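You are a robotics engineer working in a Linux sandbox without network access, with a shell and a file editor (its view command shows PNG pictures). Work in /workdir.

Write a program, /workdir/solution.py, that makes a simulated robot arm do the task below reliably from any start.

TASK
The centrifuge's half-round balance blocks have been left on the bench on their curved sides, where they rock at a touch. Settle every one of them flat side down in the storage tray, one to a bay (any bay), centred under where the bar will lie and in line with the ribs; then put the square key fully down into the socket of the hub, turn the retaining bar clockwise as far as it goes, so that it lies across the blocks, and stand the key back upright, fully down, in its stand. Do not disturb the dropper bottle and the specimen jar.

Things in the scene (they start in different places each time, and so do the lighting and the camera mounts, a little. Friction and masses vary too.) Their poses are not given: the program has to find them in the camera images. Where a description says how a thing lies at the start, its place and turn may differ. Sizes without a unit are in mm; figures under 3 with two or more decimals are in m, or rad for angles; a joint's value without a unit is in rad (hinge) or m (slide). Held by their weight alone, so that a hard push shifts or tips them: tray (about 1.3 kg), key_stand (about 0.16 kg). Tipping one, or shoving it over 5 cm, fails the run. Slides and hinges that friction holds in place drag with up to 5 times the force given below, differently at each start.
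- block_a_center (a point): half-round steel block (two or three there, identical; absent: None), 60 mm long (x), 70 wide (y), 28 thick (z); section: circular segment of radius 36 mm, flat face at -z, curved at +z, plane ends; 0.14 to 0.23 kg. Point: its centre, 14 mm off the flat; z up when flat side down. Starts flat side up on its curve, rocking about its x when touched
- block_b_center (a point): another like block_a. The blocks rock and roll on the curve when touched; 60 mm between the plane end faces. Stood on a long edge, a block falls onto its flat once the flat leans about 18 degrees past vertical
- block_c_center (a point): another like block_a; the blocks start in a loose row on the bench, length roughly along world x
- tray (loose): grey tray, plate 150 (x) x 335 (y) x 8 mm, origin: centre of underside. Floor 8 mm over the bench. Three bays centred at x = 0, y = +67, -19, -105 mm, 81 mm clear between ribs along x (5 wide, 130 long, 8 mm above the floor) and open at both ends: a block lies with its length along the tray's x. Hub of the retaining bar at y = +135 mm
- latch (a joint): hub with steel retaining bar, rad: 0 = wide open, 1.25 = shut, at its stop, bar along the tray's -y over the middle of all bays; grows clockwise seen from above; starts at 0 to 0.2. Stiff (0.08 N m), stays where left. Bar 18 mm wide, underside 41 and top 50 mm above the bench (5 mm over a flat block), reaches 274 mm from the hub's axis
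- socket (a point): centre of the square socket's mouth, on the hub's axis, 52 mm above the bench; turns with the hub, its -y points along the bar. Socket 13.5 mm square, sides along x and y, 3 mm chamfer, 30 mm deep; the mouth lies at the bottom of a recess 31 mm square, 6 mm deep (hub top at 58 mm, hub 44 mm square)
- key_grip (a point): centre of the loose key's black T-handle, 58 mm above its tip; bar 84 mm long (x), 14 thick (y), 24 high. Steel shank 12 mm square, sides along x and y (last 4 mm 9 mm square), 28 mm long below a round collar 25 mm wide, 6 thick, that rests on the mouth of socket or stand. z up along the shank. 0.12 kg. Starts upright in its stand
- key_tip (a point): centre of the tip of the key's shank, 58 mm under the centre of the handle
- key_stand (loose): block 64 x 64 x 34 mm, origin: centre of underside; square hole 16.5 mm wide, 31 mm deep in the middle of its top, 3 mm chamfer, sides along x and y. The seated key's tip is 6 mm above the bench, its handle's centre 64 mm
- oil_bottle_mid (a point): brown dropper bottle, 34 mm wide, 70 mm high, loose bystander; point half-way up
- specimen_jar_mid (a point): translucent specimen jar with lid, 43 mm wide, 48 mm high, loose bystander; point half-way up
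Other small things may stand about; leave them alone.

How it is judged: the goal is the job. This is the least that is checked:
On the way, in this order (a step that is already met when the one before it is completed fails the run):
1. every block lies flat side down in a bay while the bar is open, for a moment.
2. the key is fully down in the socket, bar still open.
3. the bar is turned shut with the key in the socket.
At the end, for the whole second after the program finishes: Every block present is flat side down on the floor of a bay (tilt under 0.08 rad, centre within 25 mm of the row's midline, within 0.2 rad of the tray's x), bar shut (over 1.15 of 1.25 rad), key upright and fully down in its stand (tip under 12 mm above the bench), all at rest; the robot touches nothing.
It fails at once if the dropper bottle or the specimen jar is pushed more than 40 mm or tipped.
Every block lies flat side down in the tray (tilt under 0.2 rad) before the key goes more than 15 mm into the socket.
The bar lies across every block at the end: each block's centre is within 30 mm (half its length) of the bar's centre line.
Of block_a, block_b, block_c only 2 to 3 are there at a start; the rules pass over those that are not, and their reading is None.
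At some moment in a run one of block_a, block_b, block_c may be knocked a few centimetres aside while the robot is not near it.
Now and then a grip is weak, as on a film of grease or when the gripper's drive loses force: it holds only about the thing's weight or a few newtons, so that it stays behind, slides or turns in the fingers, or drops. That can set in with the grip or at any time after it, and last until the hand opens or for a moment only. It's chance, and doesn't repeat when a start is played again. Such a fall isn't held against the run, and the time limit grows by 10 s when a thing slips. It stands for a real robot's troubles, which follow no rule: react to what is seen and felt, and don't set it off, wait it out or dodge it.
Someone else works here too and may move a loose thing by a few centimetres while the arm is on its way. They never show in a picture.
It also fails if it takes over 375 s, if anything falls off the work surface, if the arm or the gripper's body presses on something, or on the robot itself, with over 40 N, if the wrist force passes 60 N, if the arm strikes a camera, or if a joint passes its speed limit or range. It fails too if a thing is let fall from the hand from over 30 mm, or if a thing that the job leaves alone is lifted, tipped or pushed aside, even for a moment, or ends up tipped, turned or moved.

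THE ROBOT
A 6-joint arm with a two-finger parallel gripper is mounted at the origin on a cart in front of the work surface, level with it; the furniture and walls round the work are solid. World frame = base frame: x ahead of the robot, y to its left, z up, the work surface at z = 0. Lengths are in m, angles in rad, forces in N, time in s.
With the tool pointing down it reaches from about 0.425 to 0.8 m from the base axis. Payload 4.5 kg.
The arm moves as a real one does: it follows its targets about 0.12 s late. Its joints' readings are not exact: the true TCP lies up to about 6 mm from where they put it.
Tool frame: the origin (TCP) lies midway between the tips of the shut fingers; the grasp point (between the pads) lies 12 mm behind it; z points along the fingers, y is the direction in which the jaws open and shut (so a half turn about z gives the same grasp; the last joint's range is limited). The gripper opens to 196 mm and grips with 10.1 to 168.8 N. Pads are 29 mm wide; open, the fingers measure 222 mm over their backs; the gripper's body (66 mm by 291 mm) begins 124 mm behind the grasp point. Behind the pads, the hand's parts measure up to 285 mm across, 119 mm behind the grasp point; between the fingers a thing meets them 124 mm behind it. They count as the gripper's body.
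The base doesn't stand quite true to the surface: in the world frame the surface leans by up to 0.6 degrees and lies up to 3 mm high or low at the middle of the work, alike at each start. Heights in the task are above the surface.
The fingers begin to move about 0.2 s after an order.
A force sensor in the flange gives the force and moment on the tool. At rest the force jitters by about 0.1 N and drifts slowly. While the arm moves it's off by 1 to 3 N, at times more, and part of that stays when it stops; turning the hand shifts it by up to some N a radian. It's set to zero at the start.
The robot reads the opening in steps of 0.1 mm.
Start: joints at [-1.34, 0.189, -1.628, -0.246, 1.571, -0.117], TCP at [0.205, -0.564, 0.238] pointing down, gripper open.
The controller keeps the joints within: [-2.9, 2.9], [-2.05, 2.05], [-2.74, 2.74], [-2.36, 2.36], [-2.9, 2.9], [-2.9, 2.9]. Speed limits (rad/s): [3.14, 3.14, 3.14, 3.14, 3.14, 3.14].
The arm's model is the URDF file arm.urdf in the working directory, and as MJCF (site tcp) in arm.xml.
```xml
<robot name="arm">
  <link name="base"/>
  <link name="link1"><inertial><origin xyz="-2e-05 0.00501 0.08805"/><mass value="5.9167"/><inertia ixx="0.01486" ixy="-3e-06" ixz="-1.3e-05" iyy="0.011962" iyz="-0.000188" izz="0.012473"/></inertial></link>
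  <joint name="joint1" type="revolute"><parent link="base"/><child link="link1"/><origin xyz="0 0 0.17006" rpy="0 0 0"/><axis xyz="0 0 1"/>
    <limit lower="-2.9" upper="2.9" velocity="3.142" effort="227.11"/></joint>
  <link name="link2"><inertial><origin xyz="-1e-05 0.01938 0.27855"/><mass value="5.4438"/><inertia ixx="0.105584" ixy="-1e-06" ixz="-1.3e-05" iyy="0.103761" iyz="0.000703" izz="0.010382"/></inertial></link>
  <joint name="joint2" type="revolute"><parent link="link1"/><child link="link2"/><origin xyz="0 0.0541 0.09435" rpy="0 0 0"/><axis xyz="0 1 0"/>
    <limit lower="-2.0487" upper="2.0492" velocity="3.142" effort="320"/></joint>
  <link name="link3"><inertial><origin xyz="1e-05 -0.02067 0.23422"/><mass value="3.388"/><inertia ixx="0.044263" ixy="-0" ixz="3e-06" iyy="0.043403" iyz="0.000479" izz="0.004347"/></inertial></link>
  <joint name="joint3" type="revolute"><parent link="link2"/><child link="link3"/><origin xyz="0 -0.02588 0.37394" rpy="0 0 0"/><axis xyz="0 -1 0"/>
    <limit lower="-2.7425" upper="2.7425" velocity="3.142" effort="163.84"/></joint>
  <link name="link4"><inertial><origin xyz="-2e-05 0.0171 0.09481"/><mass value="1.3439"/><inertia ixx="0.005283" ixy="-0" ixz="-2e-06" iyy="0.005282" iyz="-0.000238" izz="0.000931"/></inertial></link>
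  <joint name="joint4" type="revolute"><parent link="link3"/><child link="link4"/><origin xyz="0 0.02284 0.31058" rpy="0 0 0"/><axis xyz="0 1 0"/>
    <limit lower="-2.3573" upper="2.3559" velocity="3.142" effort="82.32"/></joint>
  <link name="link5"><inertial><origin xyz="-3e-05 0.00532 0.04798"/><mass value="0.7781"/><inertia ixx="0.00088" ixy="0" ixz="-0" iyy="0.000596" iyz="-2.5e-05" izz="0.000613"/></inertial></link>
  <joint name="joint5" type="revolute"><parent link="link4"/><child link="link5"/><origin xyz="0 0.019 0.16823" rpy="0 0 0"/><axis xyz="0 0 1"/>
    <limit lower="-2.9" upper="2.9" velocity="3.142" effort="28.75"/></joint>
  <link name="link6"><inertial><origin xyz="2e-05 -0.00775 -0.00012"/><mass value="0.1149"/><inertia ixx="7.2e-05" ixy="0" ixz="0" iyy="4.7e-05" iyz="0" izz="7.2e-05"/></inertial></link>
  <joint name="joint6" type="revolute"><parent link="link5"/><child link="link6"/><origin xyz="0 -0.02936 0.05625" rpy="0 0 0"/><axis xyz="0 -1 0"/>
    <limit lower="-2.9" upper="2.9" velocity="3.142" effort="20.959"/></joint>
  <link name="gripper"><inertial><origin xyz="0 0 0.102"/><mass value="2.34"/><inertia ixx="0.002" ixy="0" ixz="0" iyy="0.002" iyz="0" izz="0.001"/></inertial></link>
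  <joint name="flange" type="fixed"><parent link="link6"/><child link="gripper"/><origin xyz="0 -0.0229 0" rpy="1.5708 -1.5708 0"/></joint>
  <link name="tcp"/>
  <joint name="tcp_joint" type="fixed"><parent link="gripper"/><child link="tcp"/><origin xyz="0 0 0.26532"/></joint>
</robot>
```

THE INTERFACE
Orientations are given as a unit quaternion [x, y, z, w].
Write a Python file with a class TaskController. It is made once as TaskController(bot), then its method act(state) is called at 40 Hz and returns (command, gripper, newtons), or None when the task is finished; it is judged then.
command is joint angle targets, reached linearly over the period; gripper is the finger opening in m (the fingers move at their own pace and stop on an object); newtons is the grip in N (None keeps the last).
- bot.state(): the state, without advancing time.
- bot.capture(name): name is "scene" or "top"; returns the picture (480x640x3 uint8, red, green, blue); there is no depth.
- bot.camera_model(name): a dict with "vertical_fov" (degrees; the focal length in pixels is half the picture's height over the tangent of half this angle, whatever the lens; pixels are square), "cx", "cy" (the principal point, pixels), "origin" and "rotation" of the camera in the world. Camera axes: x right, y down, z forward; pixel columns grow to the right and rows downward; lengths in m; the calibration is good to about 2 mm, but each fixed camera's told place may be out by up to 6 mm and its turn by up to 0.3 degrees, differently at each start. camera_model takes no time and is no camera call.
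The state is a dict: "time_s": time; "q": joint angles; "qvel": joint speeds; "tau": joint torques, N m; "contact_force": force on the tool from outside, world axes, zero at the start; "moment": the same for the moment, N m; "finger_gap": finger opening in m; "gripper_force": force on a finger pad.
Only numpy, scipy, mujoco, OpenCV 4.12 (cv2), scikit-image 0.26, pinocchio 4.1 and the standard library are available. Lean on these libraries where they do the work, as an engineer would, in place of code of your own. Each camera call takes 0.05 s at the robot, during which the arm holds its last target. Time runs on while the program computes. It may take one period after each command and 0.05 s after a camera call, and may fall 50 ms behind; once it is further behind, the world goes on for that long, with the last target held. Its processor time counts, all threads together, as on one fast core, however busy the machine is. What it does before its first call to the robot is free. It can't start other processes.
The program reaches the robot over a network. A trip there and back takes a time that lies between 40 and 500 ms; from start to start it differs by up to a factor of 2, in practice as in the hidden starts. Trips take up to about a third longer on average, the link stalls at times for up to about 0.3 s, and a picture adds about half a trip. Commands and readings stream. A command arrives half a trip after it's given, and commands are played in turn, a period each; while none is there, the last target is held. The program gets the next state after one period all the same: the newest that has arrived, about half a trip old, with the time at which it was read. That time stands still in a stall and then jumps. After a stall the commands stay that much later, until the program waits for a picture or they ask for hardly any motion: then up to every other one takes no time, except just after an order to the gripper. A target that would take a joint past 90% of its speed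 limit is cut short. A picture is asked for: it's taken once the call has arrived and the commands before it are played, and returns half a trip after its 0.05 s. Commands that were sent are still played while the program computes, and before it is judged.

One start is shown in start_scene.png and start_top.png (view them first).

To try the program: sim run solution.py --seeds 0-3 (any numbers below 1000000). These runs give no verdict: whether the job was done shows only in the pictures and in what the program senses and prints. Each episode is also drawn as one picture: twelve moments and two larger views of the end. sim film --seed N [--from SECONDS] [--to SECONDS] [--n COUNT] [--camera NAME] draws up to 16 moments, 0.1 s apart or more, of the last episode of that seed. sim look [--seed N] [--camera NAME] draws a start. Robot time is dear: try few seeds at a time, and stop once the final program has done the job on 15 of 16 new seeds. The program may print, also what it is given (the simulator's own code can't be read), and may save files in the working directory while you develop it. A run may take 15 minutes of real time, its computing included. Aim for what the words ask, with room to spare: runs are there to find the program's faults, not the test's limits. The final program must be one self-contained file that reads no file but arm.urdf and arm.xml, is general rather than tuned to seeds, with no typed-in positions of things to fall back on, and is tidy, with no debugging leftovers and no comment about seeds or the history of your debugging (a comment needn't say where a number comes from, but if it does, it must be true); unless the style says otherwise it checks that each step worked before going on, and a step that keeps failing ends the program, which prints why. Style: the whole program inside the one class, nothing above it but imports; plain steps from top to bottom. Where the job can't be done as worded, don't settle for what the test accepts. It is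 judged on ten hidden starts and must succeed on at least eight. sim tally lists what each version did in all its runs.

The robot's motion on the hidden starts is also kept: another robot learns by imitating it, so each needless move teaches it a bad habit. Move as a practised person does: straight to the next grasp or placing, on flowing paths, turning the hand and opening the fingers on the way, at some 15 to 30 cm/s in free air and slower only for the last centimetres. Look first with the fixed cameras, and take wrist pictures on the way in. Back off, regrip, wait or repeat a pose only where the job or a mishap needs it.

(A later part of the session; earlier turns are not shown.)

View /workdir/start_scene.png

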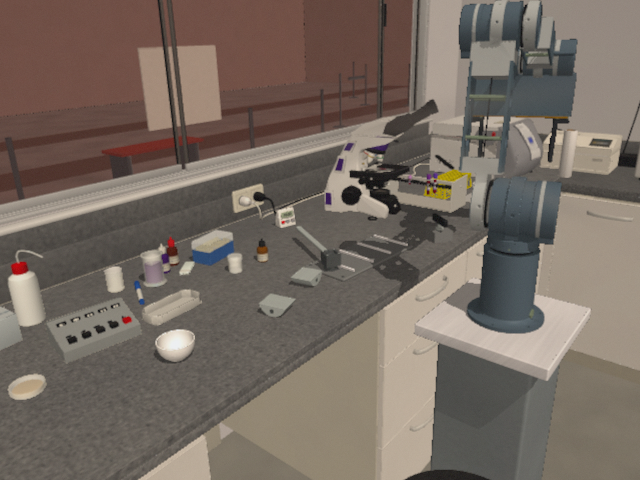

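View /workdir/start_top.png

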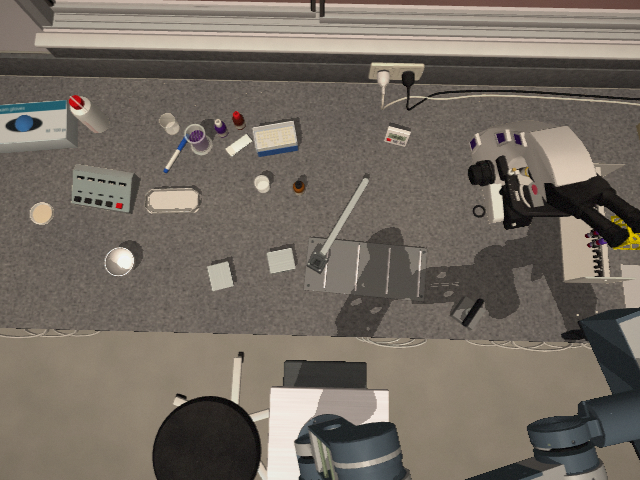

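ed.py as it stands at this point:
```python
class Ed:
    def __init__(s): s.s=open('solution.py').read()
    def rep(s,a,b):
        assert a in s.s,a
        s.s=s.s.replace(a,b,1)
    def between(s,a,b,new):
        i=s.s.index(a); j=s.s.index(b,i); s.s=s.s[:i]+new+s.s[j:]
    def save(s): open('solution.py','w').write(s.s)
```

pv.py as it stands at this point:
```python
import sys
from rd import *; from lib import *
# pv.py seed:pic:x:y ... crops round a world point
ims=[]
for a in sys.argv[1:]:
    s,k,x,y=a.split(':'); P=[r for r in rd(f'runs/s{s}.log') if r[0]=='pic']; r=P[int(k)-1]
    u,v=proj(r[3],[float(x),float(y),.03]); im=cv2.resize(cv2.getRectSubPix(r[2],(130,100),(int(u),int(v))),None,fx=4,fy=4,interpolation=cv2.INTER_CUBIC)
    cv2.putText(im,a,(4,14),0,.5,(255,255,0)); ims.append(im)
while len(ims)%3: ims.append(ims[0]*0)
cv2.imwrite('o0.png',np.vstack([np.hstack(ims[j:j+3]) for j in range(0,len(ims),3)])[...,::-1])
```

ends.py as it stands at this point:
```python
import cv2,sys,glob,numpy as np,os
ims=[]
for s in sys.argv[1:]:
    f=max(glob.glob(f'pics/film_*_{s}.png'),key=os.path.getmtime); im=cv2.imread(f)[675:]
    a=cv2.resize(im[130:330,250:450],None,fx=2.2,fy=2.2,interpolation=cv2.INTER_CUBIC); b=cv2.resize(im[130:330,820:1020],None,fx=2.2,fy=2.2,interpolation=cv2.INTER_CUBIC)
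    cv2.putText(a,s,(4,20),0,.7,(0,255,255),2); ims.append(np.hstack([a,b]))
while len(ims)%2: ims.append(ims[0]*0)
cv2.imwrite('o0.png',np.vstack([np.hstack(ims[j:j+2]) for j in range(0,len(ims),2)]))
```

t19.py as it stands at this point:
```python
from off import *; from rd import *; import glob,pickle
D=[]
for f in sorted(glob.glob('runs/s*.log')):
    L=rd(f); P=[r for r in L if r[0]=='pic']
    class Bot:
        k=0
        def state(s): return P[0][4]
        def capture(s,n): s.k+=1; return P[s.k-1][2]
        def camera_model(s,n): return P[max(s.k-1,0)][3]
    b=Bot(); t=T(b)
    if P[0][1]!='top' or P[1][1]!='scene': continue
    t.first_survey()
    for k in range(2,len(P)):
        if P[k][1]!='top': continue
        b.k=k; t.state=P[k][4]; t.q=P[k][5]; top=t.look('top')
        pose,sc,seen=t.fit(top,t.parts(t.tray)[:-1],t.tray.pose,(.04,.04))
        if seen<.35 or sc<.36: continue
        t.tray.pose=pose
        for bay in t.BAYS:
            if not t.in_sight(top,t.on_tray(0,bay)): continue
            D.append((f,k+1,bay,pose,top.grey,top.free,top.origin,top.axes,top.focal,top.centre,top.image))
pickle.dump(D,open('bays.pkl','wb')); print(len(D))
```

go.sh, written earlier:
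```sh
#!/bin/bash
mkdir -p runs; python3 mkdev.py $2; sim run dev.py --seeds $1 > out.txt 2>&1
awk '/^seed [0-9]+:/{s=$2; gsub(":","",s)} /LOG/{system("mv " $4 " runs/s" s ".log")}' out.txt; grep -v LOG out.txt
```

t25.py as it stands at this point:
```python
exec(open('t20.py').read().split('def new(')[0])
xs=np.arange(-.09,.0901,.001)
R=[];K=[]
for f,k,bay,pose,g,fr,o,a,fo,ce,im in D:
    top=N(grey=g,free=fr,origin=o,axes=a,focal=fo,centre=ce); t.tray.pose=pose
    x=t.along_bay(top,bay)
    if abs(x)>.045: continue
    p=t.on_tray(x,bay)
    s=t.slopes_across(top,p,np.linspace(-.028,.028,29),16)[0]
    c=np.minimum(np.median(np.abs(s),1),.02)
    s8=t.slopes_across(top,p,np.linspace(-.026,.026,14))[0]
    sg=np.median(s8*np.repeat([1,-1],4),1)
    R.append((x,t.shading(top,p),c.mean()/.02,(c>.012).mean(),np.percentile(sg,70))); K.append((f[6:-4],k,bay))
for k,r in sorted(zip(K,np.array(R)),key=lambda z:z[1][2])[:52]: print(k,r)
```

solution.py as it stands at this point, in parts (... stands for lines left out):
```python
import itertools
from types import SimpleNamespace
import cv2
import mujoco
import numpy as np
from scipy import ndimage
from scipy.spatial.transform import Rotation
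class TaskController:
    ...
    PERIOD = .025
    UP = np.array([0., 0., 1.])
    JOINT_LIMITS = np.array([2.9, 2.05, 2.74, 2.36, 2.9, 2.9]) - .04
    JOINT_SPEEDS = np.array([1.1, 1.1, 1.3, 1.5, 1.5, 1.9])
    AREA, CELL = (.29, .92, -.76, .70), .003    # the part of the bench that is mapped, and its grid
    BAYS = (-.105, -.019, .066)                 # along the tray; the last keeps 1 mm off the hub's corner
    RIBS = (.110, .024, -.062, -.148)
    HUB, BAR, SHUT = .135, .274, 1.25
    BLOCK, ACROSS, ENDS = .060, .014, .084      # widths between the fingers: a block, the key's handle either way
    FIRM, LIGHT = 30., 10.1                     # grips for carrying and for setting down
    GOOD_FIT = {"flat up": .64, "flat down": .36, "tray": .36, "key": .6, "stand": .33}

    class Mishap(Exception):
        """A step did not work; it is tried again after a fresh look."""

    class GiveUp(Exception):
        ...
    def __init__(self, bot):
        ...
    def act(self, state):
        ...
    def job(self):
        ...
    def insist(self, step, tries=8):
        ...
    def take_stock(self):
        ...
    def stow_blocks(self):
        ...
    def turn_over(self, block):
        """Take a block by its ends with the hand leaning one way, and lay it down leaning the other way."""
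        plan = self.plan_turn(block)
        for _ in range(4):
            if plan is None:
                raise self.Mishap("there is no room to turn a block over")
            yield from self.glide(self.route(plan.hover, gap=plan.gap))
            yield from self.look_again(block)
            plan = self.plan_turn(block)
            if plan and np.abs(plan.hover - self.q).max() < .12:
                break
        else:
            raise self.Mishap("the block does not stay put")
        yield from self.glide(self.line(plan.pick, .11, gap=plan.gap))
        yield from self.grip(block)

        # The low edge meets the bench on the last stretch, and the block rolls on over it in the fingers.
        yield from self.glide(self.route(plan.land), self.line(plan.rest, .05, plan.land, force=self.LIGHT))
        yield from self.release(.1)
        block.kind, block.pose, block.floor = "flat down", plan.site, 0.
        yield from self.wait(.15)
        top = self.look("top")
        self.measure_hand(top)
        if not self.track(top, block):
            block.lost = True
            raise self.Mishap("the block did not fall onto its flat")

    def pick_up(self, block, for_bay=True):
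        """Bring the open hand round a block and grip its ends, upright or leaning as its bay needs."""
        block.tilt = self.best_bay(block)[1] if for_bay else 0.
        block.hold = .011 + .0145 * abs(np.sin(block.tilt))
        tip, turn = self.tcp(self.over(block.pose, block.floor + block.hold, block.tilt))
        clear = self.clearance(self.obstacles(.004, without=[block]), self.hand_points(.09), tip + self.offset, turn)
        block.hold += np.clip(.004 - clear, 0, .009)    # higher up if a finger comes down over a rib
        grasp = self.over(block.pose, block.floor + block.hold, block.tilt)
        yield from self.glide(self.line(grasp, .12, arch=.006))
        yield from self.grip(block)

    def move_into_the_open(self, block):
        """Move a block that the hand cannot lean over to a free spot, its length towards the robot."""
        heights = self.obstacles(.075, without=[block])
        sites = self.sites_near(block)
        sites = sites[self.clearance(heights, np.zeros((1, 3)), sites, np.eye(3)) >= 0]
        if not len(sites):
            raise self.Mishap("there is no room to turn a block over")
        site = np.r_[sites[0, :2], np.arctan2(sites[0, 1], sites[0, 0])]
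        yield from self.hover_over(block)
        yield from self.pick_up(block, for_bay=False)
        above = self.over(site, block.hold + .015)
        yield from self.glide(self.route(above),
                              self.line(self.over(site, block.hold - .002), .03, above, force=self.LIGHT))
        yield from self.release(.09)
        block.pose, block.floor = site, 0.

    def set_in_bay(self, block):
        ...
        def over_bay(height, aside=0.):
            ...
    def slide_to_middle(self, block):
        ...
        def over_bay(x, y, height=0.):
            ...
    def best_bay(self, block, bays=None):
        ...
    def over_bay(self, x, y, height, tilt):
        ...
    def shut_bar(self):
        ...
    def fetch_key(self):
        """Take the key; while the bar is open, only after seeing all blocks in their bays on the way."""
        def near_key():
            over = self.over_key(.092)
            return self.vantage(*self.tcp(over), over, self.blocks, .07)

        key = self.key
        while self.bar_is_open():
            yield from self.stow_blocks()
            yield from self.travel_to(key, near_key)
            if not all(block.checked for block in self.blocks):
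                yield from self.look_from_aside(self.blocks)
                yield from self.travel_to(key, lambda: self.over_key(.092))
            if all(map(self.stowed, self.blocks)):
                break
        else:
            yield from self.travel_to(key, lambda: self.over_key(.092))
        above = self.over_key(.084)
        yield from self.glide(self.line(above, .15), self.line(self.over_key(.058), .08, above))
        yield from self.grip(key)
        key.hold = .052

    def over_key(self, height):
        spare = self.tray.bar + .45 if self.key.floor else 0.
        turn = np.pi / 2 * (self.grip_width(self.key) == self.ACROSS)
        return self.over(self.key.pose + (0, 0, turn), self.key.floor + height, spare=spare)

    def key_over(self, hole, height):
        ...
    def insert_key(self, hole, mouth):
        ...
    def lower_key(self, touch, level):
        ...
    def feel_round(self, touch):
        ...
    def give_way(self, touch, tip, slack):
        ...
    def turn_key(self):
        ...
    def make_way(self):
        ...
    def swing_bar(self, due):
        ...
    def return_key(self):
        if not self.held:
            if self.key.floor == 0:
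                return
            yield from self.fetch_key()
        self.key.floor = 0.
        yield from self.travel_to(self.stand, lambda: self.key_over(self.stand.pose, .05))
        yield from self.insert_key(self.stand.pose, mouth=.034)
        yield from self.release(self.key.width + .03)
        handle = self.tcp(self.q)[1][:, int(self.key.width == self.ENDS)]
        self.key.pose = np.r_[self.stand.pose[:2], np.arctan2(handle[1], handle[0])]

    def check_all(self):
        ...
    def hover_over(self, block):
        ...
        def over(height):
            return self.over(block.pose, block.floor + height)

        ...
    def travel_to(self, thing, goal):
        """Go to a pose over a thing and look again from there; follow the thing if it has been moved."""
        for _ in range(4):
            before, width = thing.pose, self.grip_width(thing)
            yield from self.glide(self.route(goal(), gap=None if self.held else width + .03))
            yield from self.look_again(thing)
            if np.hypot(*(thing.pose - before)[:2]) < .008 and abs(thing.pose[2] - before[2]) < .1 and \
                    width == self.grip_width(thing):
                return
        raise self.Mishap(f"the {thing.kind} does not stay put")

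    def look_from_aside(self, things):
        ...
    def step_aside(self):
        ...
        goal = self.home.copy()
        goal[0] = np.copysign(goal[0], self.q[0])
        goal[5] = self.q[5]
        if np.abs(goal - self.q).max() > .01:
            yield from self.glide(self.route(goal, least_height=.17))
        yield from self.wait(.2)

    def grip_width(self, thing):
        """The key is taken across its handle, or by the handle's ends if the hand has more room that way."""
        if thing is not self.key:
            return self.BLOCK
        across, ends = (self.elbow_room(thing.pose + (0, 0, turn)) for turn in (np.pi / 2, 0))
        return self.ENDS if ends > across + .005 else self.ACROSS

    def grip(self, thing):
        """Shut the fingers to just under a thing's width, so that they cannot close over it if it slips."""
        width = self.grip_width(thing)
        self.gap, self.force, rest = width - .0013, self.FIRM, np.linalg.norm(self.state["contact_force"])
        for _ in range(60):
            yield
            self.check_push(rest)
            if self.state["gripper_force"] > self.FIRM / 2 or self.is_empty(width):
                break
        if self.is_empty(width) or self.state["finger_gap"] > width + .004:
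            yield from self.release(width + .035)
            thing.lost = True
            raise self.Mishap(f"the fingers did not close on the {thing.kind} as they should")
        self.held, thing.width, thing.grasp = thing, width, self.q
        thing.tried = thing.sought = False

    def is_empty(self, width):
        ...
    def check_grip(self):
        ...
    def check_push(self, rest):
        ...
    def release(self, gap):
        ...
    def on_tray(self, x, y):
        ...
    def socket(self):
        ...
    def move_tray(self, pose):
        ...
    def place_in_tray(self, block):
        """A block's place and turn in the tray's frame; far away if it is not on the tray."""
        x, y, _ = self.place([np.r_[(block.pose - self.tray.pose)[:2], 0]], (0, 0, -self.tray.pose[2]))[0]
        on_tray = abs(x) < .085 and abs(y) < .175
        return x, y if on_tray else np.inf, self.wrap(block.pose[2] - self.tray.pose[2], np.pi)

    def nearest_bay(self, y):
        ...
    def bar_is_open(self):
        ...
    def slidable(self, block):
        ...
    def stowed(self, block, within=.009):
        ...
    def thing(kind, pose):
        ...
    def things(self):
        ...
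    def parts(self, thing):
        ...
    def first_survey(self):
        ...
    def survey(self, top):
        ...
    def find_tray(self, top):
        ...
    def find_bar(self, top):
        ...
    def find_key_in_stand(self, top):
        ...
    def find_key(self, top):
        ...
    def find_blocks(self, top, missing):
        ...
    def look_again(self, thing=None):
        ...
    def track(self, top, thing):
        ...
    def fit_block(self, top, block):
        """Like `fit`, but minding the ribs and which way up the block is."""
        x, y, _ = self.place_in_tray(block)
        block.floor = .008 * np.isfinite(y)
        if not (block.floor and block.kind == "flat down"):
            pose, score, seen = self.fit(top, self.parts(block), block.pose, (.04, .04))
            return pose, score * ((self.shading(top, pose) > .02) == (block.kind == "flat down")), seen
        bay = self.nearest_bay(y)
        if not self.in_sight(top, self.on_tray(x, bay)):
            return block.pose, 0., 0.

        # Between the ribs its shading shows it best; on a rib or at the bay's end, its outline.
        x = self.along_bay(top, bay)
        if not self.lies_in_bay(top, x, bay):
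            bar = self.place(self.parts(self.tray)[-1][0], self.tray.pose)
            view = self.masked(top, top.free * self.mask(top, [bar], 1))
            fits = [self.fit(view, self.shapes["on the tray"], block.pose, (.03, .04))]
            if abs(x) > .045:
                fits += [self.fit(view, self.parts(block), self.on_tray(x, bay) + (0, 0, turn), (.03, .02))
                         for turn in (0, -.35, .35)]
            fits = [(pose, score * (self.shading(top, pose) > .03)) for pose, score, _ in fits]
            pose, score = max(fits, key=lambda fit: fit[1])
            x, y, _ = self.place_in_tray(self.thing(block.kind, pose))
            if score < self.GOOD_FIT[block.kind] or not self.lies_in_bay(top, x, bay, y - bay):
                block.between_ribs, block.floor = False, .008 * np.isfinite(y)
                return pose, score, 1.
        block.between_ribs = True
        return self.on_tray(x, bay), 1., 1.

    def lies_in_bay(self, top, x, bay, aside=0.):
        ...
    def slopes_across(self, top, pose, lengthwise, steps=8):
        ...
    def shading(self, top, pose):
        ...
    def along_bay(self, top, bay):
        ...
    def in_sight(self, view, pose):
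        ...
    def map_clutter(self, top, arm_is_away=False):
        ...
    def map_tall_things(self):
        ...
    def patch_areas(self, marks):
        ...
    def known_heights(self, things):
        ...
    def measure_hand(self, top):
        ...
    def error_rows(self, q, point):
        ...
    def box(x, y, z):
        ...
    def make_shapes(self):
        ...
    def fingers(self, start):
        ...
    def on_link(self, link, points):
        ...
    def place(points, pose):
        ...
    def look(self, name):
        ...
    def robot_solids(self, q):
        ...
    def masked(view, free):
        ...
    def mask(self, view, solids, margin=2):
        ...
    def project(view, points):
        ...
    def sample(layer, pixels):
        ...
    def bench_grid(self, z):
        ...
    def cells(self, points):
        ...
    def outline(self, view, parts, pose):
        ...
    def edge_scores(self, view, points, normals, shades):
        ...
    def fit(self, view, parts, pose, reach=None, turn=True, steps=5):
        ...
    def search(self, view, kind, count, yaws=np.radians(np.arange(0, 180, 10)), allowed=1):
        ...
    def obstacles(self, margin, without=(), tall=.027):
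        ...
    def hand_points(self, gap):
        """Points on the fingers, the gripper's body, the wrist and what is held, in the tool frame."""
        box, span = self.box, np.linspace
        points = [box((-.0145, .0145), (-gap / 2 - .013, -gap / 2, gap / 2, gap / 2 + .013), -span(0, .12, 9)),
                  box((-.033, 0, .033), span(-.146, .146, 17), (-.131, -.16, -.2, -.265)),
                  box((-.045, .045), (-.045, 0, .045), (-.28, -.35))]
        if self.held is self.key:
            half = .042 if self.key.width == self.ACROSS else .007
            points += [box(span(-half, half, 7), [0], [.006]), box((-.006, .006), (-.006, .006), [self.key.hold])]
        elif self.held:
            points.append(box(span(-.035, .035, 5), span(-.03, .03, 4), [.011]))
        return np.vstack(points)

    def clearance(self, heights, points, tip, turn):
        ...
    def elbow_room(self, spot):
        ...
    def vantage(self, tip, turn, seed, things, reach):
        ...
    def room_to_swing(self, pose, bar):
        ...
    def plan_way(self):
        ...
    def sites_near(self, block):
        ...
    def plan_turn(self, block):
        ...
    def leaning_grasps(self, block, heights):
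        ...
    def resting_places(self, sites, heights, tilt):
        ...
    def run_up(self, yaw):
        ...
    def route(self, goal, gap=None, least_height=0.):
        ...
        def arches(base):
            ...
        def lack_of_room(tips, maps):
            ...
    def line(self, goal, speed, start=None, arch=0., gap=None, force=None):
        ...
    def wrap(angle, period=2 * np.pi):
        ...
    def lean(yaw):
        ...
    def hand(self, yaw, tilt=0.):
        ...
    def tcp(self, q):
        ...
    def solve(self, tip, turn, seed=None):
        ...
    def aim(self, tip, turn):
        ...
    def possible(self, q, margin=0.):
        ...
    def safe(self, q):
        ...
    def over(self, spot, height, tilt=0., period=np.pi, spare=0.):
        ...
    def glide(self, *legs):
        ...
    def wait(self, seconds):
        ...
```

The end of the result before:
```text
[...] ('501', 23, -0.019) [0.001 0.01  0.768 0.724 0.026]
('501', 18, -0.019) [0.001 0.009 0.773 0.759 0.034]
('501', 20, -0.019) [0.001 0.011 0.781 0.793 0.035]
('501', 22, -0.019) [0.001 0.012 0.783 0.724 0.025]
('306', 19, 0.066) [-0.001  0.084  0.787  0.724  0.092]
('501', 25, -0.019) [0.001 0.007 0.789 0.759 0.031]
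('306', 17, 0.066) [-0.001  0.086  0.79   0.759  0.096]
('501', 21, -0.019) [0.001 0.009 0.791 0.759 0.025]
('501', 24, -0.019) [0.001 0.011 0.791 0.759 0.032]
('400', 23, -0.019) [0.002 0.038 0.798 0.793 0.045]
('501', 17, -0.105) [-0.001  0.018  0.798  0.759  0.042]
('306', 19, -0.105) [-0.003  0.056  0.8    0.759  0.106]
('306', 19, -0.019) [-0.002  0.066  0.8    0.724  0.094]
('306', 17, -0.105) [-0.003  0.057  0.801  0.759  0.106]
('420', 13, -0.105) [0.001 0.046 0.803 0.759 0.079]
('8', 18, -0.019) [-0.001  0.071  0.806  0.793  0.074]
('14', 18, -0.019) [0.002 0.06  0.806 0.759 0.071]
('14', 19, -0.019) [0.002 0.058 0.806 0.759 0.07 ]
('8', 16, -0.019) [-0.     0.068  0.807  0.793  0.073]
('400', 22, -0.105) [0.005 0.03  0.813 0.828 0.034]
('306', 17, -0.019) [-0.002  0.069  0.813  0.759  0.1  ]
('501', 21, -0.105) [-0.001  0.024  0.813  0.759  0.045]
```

```bash
cd /workdir && sed -i 's/z\[1\]\[2\])\[:52\]/z[1][4])[22:40]/' t25.py && python3 t25.py; grep -n "self.shading(" solution.py
```

```text
('14', 19, 0.066) [0.009 0.001 0.418 0.31  0.002]
('14', 18, 0.066) [0.018 0.002 0.398 0.31  0.003]
('304', 14, 0.066) [-0.002  0.005  0.49   0.345  0.003]
('14', 17, 0.066) [-0.     0.011  0.522  0.414  0.006]
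('14', 16, 0.066) [0.003 0.018 0.506 0.379 0.006]
('9', 18, -0.019) [-0.005  0.099  1.     1.     0.011]
('3', 15, -0.105) [-0.002  0.079  0.841  0.828  0.015]
('3', 7, -0.105) [-0.002  0.103  1.     1.     0.017]
('3', 10, -0.105) [-0.002  0.104  1.     1.     0.019]
('3', 12, -0.105) [-0.003  0.103  1.     1.     0.023]
('501', 22, -0.019) [0.001 0.012 0.783 0.724 0.025]
('501', 19, -0.019) [0.001 0.01  0.766 0.724 0.025]
('501', 21, -0.019) [0.001 0.009 0.791 0.759 0.025]
('501', 26, -0.019) [0.001 0.01  0.753 0.69  0.026]
('501', 23, -0.019) [0.001 0.01  0.768 0.724 0.026]
('501', 17, -0.019) [0.001 0.01  0.767 0.759 0.03 ]
('501', 25, -0.019) [0.001 0.007 0.789 0.759 0.031]
('501', 15, -0.019) [0.002 0.01  0.744 0.759 0.032]
724:            return pose, score * ((self.shading(top, pose) > .02) == (block.kind == "flat down")), seen
738:            fits = [(pose, score * (self.shading(top, pose) > .03)) for pose, score, _ in fits]
749:        if abs(x) > .045 or abs(aside) > .007 or self.shading(top, self.on_tray(x, bay)) < .025:
```

```bash
cd /workdir && cat > e44.py <<'E'
from ed import Ed
e=Ed()
e.rep('''        if abs(x) > .045 or abs(aside) > .007 or self.shading(top, self.on_tray(x, bay)) < .025:
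            return False
''','''        # The shut bar and its shadow may leave only the ends of the curve, darker towards either side.
        slopes = self.slopes_across(top, self.on_tray(x, bay), np.linspace(-.026, .026, 14))[0]
        domed = np.percentile(np.median(slopes * np.repeat([1, -1], 4), axis=1), 70) > .015
        if abs(x) > .045 or abs(aside) > .007 or not (domed or self.shading(top, self.on_tray(x, bay)) > .025):
            return False
''')
e.rep('''    BLOCK, ACROSS, ENDS = .060, .014, .084      # widths between the fingers: a block, the key's handle either way
''','''    BLOCK_ENDS, BLOCK_EDGES = .060, .070        # widths between the fingers
    HANDLE_ENDS, HANDLE_SIDES = .084, .014
''')
e.rep("yield from self.grip(block)\n\n        # The low","yield from self.grip(block, self.BLOCK_ENDS)\n\n        # The low")
e.between('''        """Bring the open hand round a block and grip its ends''','''    def move_into_the_open''','''        """Bring the open hand round a block and grip it, upright or leaning as its bay needs."""
        spot, width = self.grasp_on(block)
        block.tilt = self.best_bay(block)[1] if for_bay else 0.
        block.hold = .011 + .0145 * abs(np.sin(block.tilt))
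        tip, turn = self.tcp(self.over(spot, block.floor + block.hold, block.tilt))
        clear = self.finger_room(block, width, tip + self.offset, turn)
        block.hold += np.clip(.004 - clear, 0, .009)    # higher up if a finger comes down over a rib
        yield from self.glide(self.line(self.over(spot, block.floor + block.hold, block.tilt), .12, arch=.006))
        yield from self.grip(block, width)

''')
e.rep('''        above = self.over(site, block.hold + .015)
        yield from self.glide(self.route(above),
                              self.line(self.over(site, block.hold - .002), .03, above, force=self.LIGHT))
        yield from self.release(.09)
''','''        spot = site + (0, 0, np.pi / 2 * (block.width == self.BLOCK_EDGES))
        above = self.over(spot, block.hold + .015)
        yield from self.glide(self.route(above),
                              self.line(self.over(spot, block.hold - .002), .03, above, force=self.LIGHT))
        yield from self.release(block.width + .03)
''')
e.rep('''        yield from self.grip(block)
        self.held = None''','''        yield from self.grip(block, self.BLOCK_ENDS)
        self.held = None''')
e.rep("yield from self.grip(key)","yield from self.grip(key, self.grasp_on(key)[1])")
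e.rep('''        turn = np.pi / 2 * (self.grip_width(self.key) == self.ACROSS)
        return self.over(self.key.pose + (0, 0, turn), self.key.floor + height, spare=spare)
''','''        return self.over(self.grasp_on(self.key)[0], self.key.floor + height, spare=spare)
''')
e.rep("self.key.width == self.ENDS","self.key.width == self.HANDLE_ENDS")
e.rep("self.key.width == self.ACROSS","self.key.width == self.HANDLE_SIDES")
e.rep("return self.over(block.pose, block.floor + height)","return self.over(self.grasp_on(block)[0], block.floor + height)")
e.rep("before, width = thing.pose, self.grip_width(thing)","before, width = thing.pose, self.grasp_on(thing)[1]")
e.rep("width == self.grip_width(thing):","width == self.grasp_on(thing)[1]:")
e.between("    def grip_width","        self.gap, self.force, rest = width",'''    def grasp_on(self, thing):
        """Where the upright hand takes a thing, and its width there: the usual way, unless the other has more room."""
        across = thing.pose + (0, 0, np.pi / 2)
        if thing is self.key:
            by_ends = self.elbow_room(thing.pose) > self.elbow_room(across) + .005
            return (thing.pose, self.HANDLE_ENDS) if by_ends else (across, self.HANDLE_SIDES)
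        grasps = [(thing.pose, self.BLOCK_ENDS)] + [(across, self.BLOCK_EDGES)] * (thing.kind == "flat up")
        tip = np.r_[thing.pose[:2], thing.floor + .016]
        return next((g for g in grasps if self.finger_room(thing, g[1], tip, self.hand(g[0][2])) > 0), grasps[0])

    def finger_room(self, block, width, tip, turn):
        return self.clearance(self.obstacles(.004, without=[block]), self.hand_points(width + .03), tip, turn)

    def grip(self, thing, width):
        """Shut the fingers to just under a thing's width, so that they cannot close over it if it slips."""
''')
e.save()
E
python3 e44.py; grep -n "grip_width\|self.BLOCK\b\|ACROSS\|self.ENDS" solution.py; awk 'length>120' solution.py
cat > x7.py <<'E'

class TaskController(TaskController):
    def grip(s,t,w):
        yield from Base.grip(s,t,w); print('grip',t.kind,w,s.state['finger_gap'],s.state['gripper_force'],s.state['contact_force'])
    def slide_to_middle(s,b):
        print('slide',np.array(s.place_in_tray(b))); yield from Base.slide_to_middle(s,b)
E
./go.sh 501 x7.py; python3 pv.py 501:5:0.58:0.36 501:6:0.58:0.36 501:8:0.58:0.36
```

View /workdir/o0.png

```text
seed 501: ran (68.83 s, 0.82 s of it while the program computed)
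  peaks (forces smoothed over 0.04 s; joint_speed as a share of its limit): {'wrist_N': 23.72, 'joint_speed': 0.56}; upsets: ['block_c knocked at 12.2 s']
  printed:
    7.0 p3 grip flat up 0.06 0.059764000000000005 29.98849779367447 [ 1.5488  0.2727 -0.3565]
    12.6 p4 grip flat down 0.06 0.060032 22.46331130969338 [0.2828 0.095  0.0419]
    22.9 p7 grip flat up 0.07 0.069278 16.90583211188823 [3.0791 0.2082 1.043 ]
    28.1 p8 grip flat up 0.06 0.059898 24.630966782569885 [-1.0682  0.6115 -0.7686]
    33.6 p9 grip flat down 0.06 0.060166000000000004 29.785549845055357 [ 0.6776 -0.1646 -0.6207]
    42.3 p12 grip key 0.014 0.013936 18.50296586751938 [1.4537 0.4388 1.0363]
    67.0 p17 Done: the blocks are under the bar and the key is in its stand.
seed 501 drawn, picture: /workdir/pics/film_159_501.png
1 run
```

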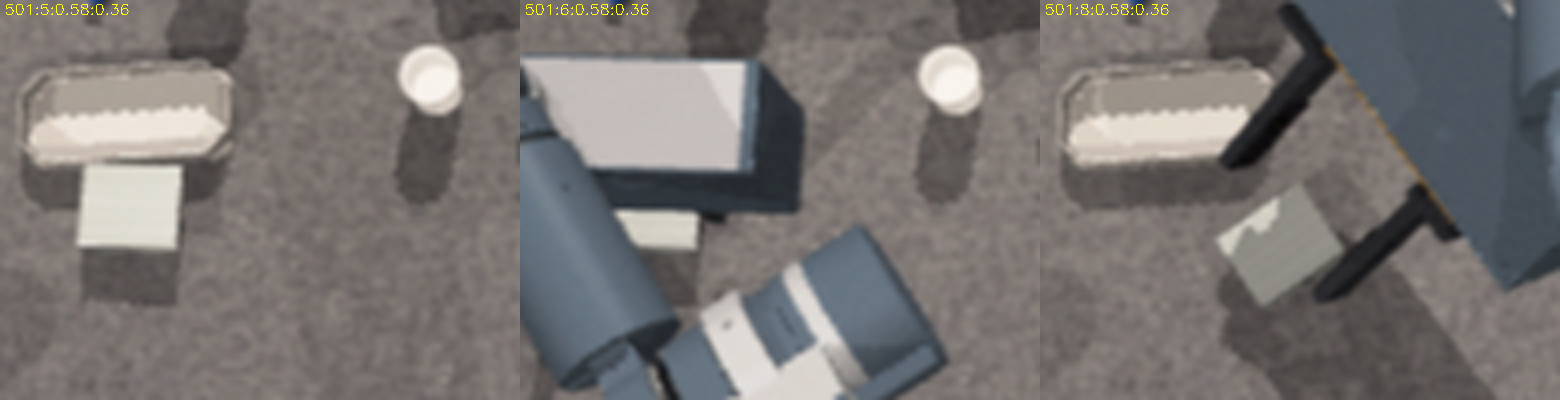

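```bash
cd /workdir && sim run solution.py --seeds 504-507 2>&1 | grep -v drawn; python3 ends.py 504 505 506 507
```

View /workdir/o0.png

```text
seed 504: ran (66.48 s, 0.88 s of it while the program computed)
  peaks (forces smoothed over 0.04 s; joint_speed as a share of its limit): {'wrist_N': 20.05, 'joint_speed': 0.6}; upsets: ['block_a knocked at 57.0 s']
  printed:
    shut_bar: the key slipped out of the fingers
    Done: the blocks are under the bar and the key is in its stand.
seed 505: ran (78.86 s, 0.86 s of it while the program computed)
  peaks (forces smoothed over 0.04 s; joint_speed as a share of its limit): {'wrist_N': 23.48, 'joint_speed': 0.6}; upsets: ['block_c knocked at 24.4 s']
  printed:
    Done: the blocks are under the bar and the key is in its stand.
seed 506: ran (81.76 s, 0.85 s of it while the program computed)
  peaks (forces smoothed over 0.04 s; joint_speed as a share of its limit): {'wrist_N': 21.84, 'joint_speed': 0.6}; upsets: ['tray was moved 34 mm at 13.4 s', 'block_c knocked at 34.7 s']
  printed:
    Something stands in the bar's way: drawing the hub aside by 49 mm.
    Done: the blocks are under the bar and the key is in its stand.
seed 507: ran (68.92 s, 3.76 s of it while the program computed)
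  peaks (forces smoothed over 0.04 s; joint_speed as a share of its limit): {'wrist_N': 16.81, 'joint_speed': 0.6}; upsets: ['block_b knocked at 18.1 s']
  printed:
    stow_blocks: a block is no longer where it was
    stow_blocks: a block is not in sight
    stow_blocks: the fingers did not close on the flat up as they should
    stow_blocks: the flat up is not seen where it was
    stow_blocks: the flat up is not seen where it was
    stow_blocks: the flat up is not seen where it was
    stow_blocks: the flat up is not seen where it was
    stow_blocks: the flat up is not seen where it was
    Stopped: stow_blocks failed 8 times
4 run
```

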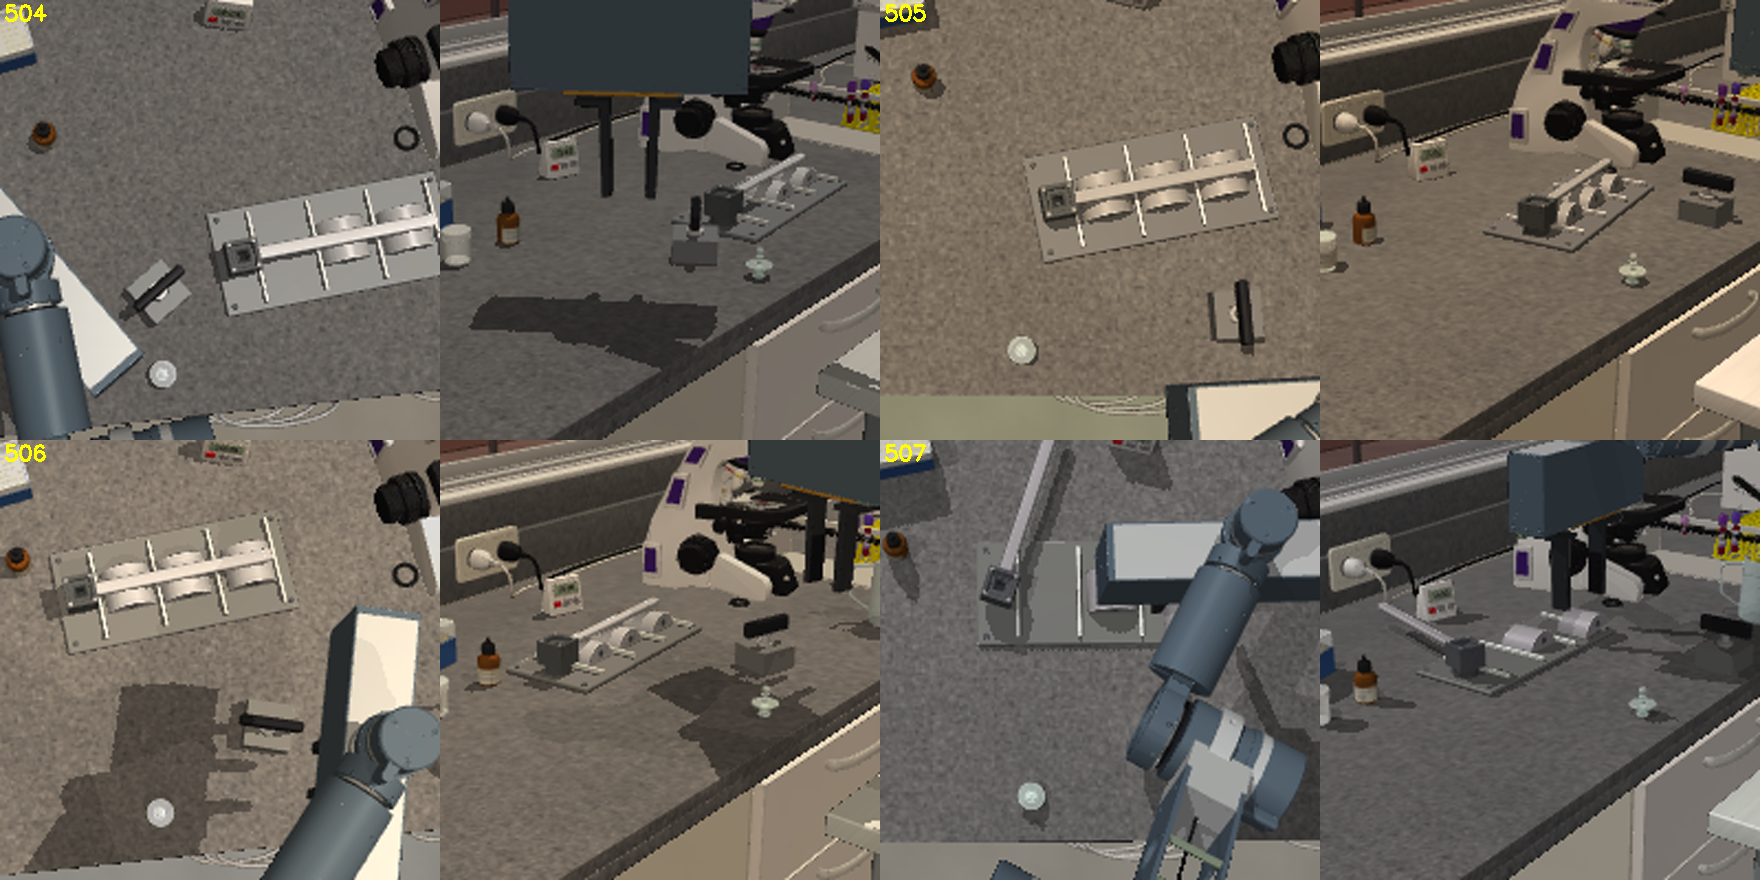

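```bash
cd /workdir && cat > x8.py <<'E'

class TaskController(TaskController):
    def track(s,top,t):
        p=t.pose.copy(); t.score=-1; r=Base.track(s,top,t)
        if t.kind.startswith('flat') and t.score>=0 and (not r or np.abs(t.pose-p).max()>.005): print('track',t.kind,r,t.floor,t.pose,'%.2f'%t.score,np.array(s.place_in_tray(t)),'%.3f'%s.shading(top,t.pose))
        return r
    def insist(s,step,tries=4):
        yield from Base.insist(s,step,tries)
E
./go.sh 507 x8.py
```

```text
seed 507: ran (72.59 s, 0.83 s of it while the program computed)
  peaks (forces smoothed over 0.04 s; joint_speed as a share of its limit): {'wrist_N': 21.59, 'joint_speed': 0.6}; upsets: ['block_b knocked at 18.2 s']
  printed:
    4.6 p3 track flat up True 0.0 [0.4148 0.1545 1.4186] 0.70 [-0.2132     inf  1.4154] 0.002
    4.6 p3 track flat up True 0.0 [0.4598 0.355  0.1298] 0.74 [-0.1675     inf  0.1267] 0.001
    9.7 p4 track flat down True 0.0 [0.4111 0.1668 0.377 ] 0.58 [-0.2167     inf  0.3738] 0.085
    19.7 p6 track flat down True 0.008 [ 0.6114 -0.22    0.0003] 1.00 [-0.0181 -0.105   0.    ] 0.065
    24.9 p7 track flat down True 0.0 [0.4548 0.3279 0.7093] 0.59 [-0.1745     inf  0.709 ] 0.075
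    37.0 p9 track flat down True 0.008 [ 0.6325 -0.1465  0.022 ] 0.38 [ 0.003  -0.0317  0.0226] 0.072
    56.2 p13 Something stands in the bar's way: drawing the hub aside by 7 mm.
    70.9 p16 Done: the blocks are under the bar and the key is in its stand.
seed 507 drawn, picture: /workdir/pics/film_164_507.png
1 run
```

```bash
cd /workdir && ls -t pics | grep _507; python3 - <<'E'
import cv2,glob,numpy as np,os
f=sorted(glob.glob('pics/film_*_507.png'),key=os.path.getmtime)[0]; im=cv2.imread(f)
c=[cv2.resize(im[225*r+70:225*r+150,300*k+110:300*k+220],None,fx=3.6,fy=3.6,interpolation=cv2.INTER_CUBIC) for r in range(3) for k in range(4)]
a=np.vstack([np.hstack(c[j:j+4]) for j in (0,4,8)]); b=cv2.resize(im[675+170:675+260,600+260:600+400],None,fx=5,fy=5,interpolation=cv2.INTER_CUBIC)
b=np.pad(b,((0,0),(0,a.shape[1]-b.shape[1]),(0,0))); cv2.imwrite('o1.png',np.vstack([a,b]))
E
python3 pv.py 507:6:0.63:-0.18 507:8:0.63:-0.18 507:9:0.63:-0.18 507:10:0.63:-0.18 507:11:0.63:-0.18
```

View /workdir/o1.png

View /workdir/o0.png

```text
film_164_507.png
film_163_507.png
```

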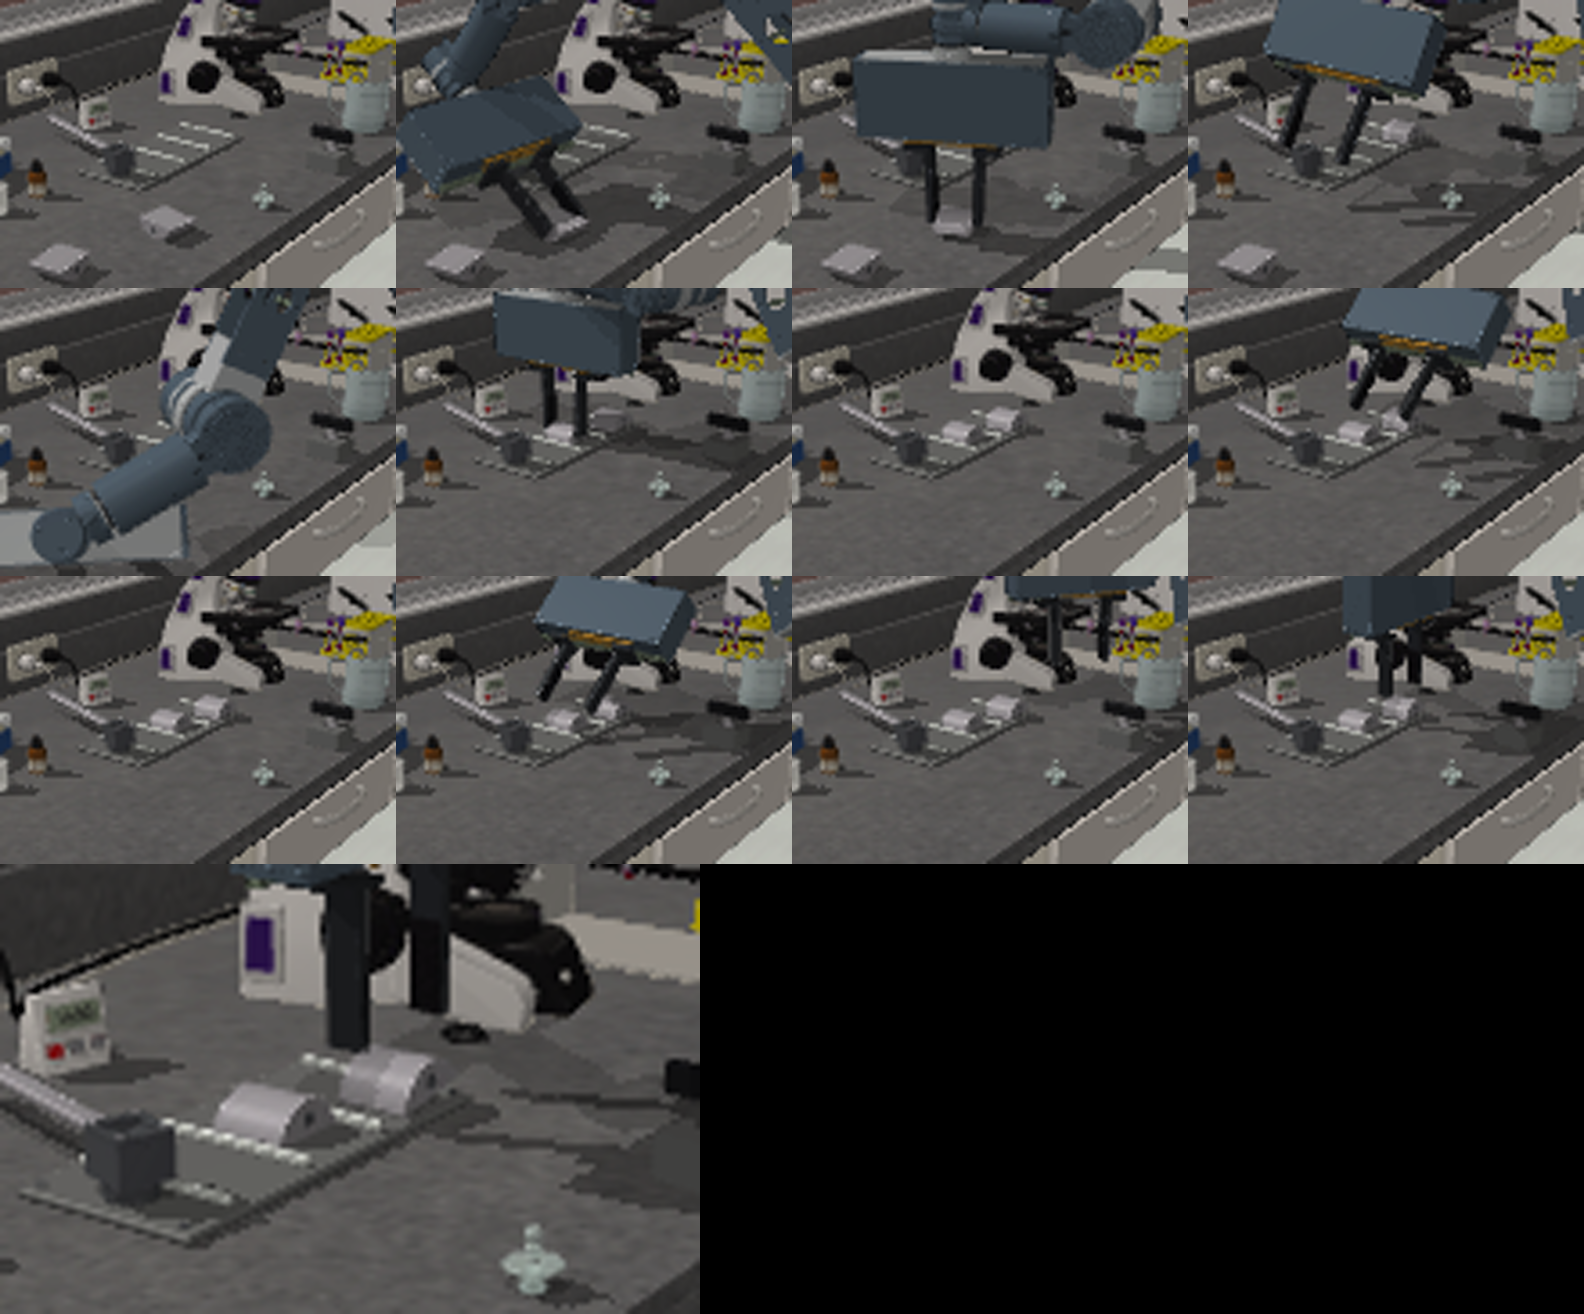

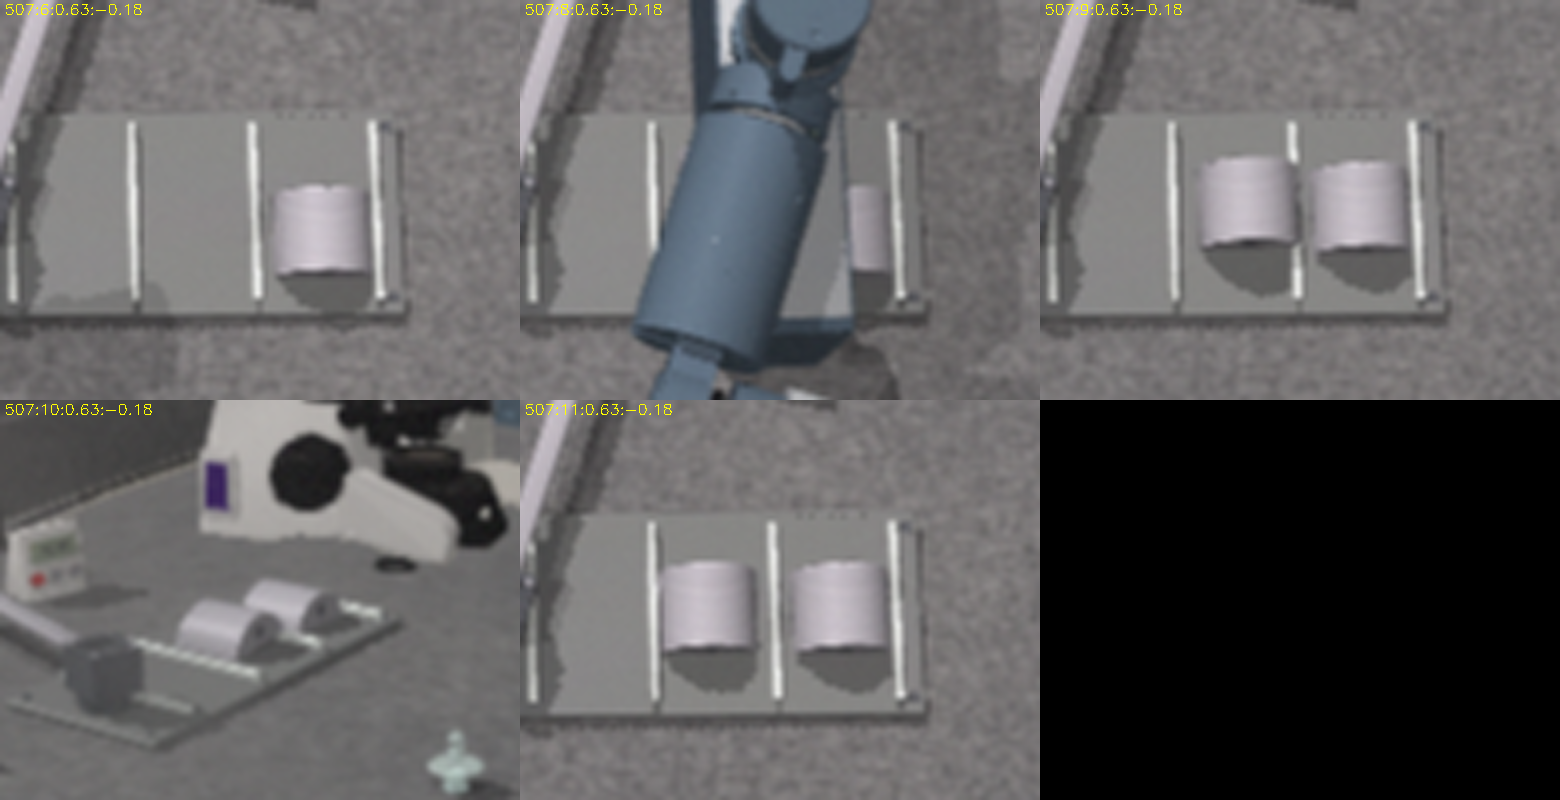

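```bash
cd /workdir && python3 t19.py && cat > t26.py <<'E'
exec(open('t20.py').read().split('def new(')[0])
dome=t.shapes['on the tray'][0][0]
V={'cur':[0,0,1,1,1,1,0,0,-1],'side0':[0,0,1,1,1,1,0,0,0],'all0':[0]*9,'c6':[0,1,1,1,1,1,1,0,0]}
R={k:[] for k in V}; seen=set(); E={k:[] for k in V}
for f,k,bay,pose,g,fr,o,a,fo,ce,im in D:
    top=N(grey=g,free=fr,origin=o,axes=a,focal=fo,centre=ce); t.tray.pose=pose
    level=32*(cv2.blur(g,(5,5))+10); top.all_slopes=cv2.merge([cv2.Scharr(g,-1,*ax)/level for ax in ((1,0),(0,1))]); top=t.masked(top,fr)
    x=t.along_bay(top,bay)
    mid=t.shading(top,t.on_tray(0,bay)); s=t.slopes_across(top,t.on_tray(0,bay),[-.002,0,.002],16)[0]
    ok=t.lies_in_bay(top,x,bay)
    if ok and np.median(np.abs(s))<.012: continue
    for n,sh in V.items():
        p,sc,_=t.fit(top,[(dome,np.array(sh*2))],t.on_tray(x if ok else 0,bay)+(.01,0,0),(.03,.04))
        d=t.place_in_tray(t.thing('',p))
        if ok: R[n].append((sc,d[0]-x,d[1]-bay,d[2],t.shading(top,p)))
        elif t.shading(top,p)>.03: E[n].append((f[6:-4],k,bay,round(float(sc),2),np.round(d,3)))
for n in V:
    r=np.array(R[n]); print(n,len(r),'score pct',np.percentile(r[:,0],[0,5,25,50]),'|dy|>7mm',(np.abs(r[:,2])>.007).sum(),'>15',(np.abs(r[:,2])>.015).sum(),'|dx|>7',(np.abs(r[:,1])>.007).sum(),'yaw>.15',(np.abs(r[:,3])>.15).sum())
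for n in ('cur','side0'):
  print(n)
  for e in E[n]: print('  ',e)
E
python3 t26.py
```

```text
628
cur 192 score pct [0.326 0.379 0.422 0.445] |dy|>7mm 5 >15 1 |dx|>7 0 yaw>.15 0
side0 192 score pct [0.421 0.503 0.54  0.57 ] |dy|>7mm 34 >15 0 |dx|>7 0 yaw>.15 0
all0 192 score pct [0.454 0.507 0.543 0.57 ] |dy|>7mm 36 >15 0 |dx|>7 0 yaw>.15 0
c6 192 score pct [0.421 0.485 0.522 0.562] |dy|>7mm 26 >15 0 |dx|>7 0 yaw>.15 0
cur
   ('11', 9, 0.066, 0.62, array([ 0.036,  0.067, -0.083]))
   ('11', 11, 0.066, 0.62, array([ 0.036,  0.067, -0.083]))
   ('3', 7, -0.105, 0.52, array([-0.002, -0.092,  0.028]))
   ('3', 10, -0.105, 0.52, array([-0.001, -0.092,  0.028]))
   ('3', 12, -0.105, 0.53, array([-0.002, -0.092,  0.017]))
   ('3', 15, -0.105, 0.43, array([-0.001, -0.092,  0.017]))
   ('3', 19, -0.019, 0.39, array([-0.001,  0.001, -0.011]))
   ('501', 3, 0.066, 0.35, array([0.037, 0.062, 0.017]))
   ('507', 9, -0.105, 0.45, array([-0.001, -0.11 ,  0.028]))
   ('507', 9, -0.019, 0.38, array([ 0.003, -0.032,  0.023]))
   ('9', 11, -0.105, 0.59, array([ 0.006, -0.11 , -0.006]))
   ('9', 11, -0.019, 0.53, array([ 0.008, -0.029,  0.006]))
   ('9', 13, -0.105, 0.59, array([-0.002, -0.11 ,  0.   ]))
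   ('9', 13, -0.019, 0.53, array([-0.   , -0.03 ,  0.006]))
   ('9', 18, -0.019, 0.55, array([-0.001, -0.004, -0.011]))
side0
   ('11', 9, 0.066, 0.68, array([ 0.036,  0.055, -0.072]))
   ('11', 11, 0.066, 0.68, array([ 0.036,  0.055, -0.072]))
   ('3', 7, -0.105, 0.52, array([-0.002, -0.092,  0.028]))
   ('3', 10, -0.105, 0.52, array([-0.001, -0.092,  0.028]))
   ('3', 12, -0.105, 0.53, array([-0.002, -0.092,  0.017]))
   ('3', 15, -0.105, 0.45, array([-0.001, -0.092,  0.006]))
   ('3', 19, -0.019, 0.43, array([-0.   ,  0.001, -0.011]))
   ('501', 3, 0.066, 0.44, array([0.037, 0.062, 0.017]))
   ('507', 9, -0.105, 0.62, array([-0.001, -0.112,  0.006]))
   ('507', 9, -0.019, 0.56, array([ 0.003, -0.033, -0.017]))
   ('9', 11, -0.105, 0.59, array([ 0.006, -0.11 , -0.006]))
   ('9', 11, -0.019, 0.53, array([ 0.008, -0.037, -0.055]))
   ('9', 13, -0.105, 0.59, array([-0.002, -0.11 ,  0.   ]))
   ('9', 13, -0.019, 0.53, array([-0.   , -0.03 ,  0.006]))
   ('9', 18, -0.019, 0.55, array([-0.001, -0.004, -0.011]))
```

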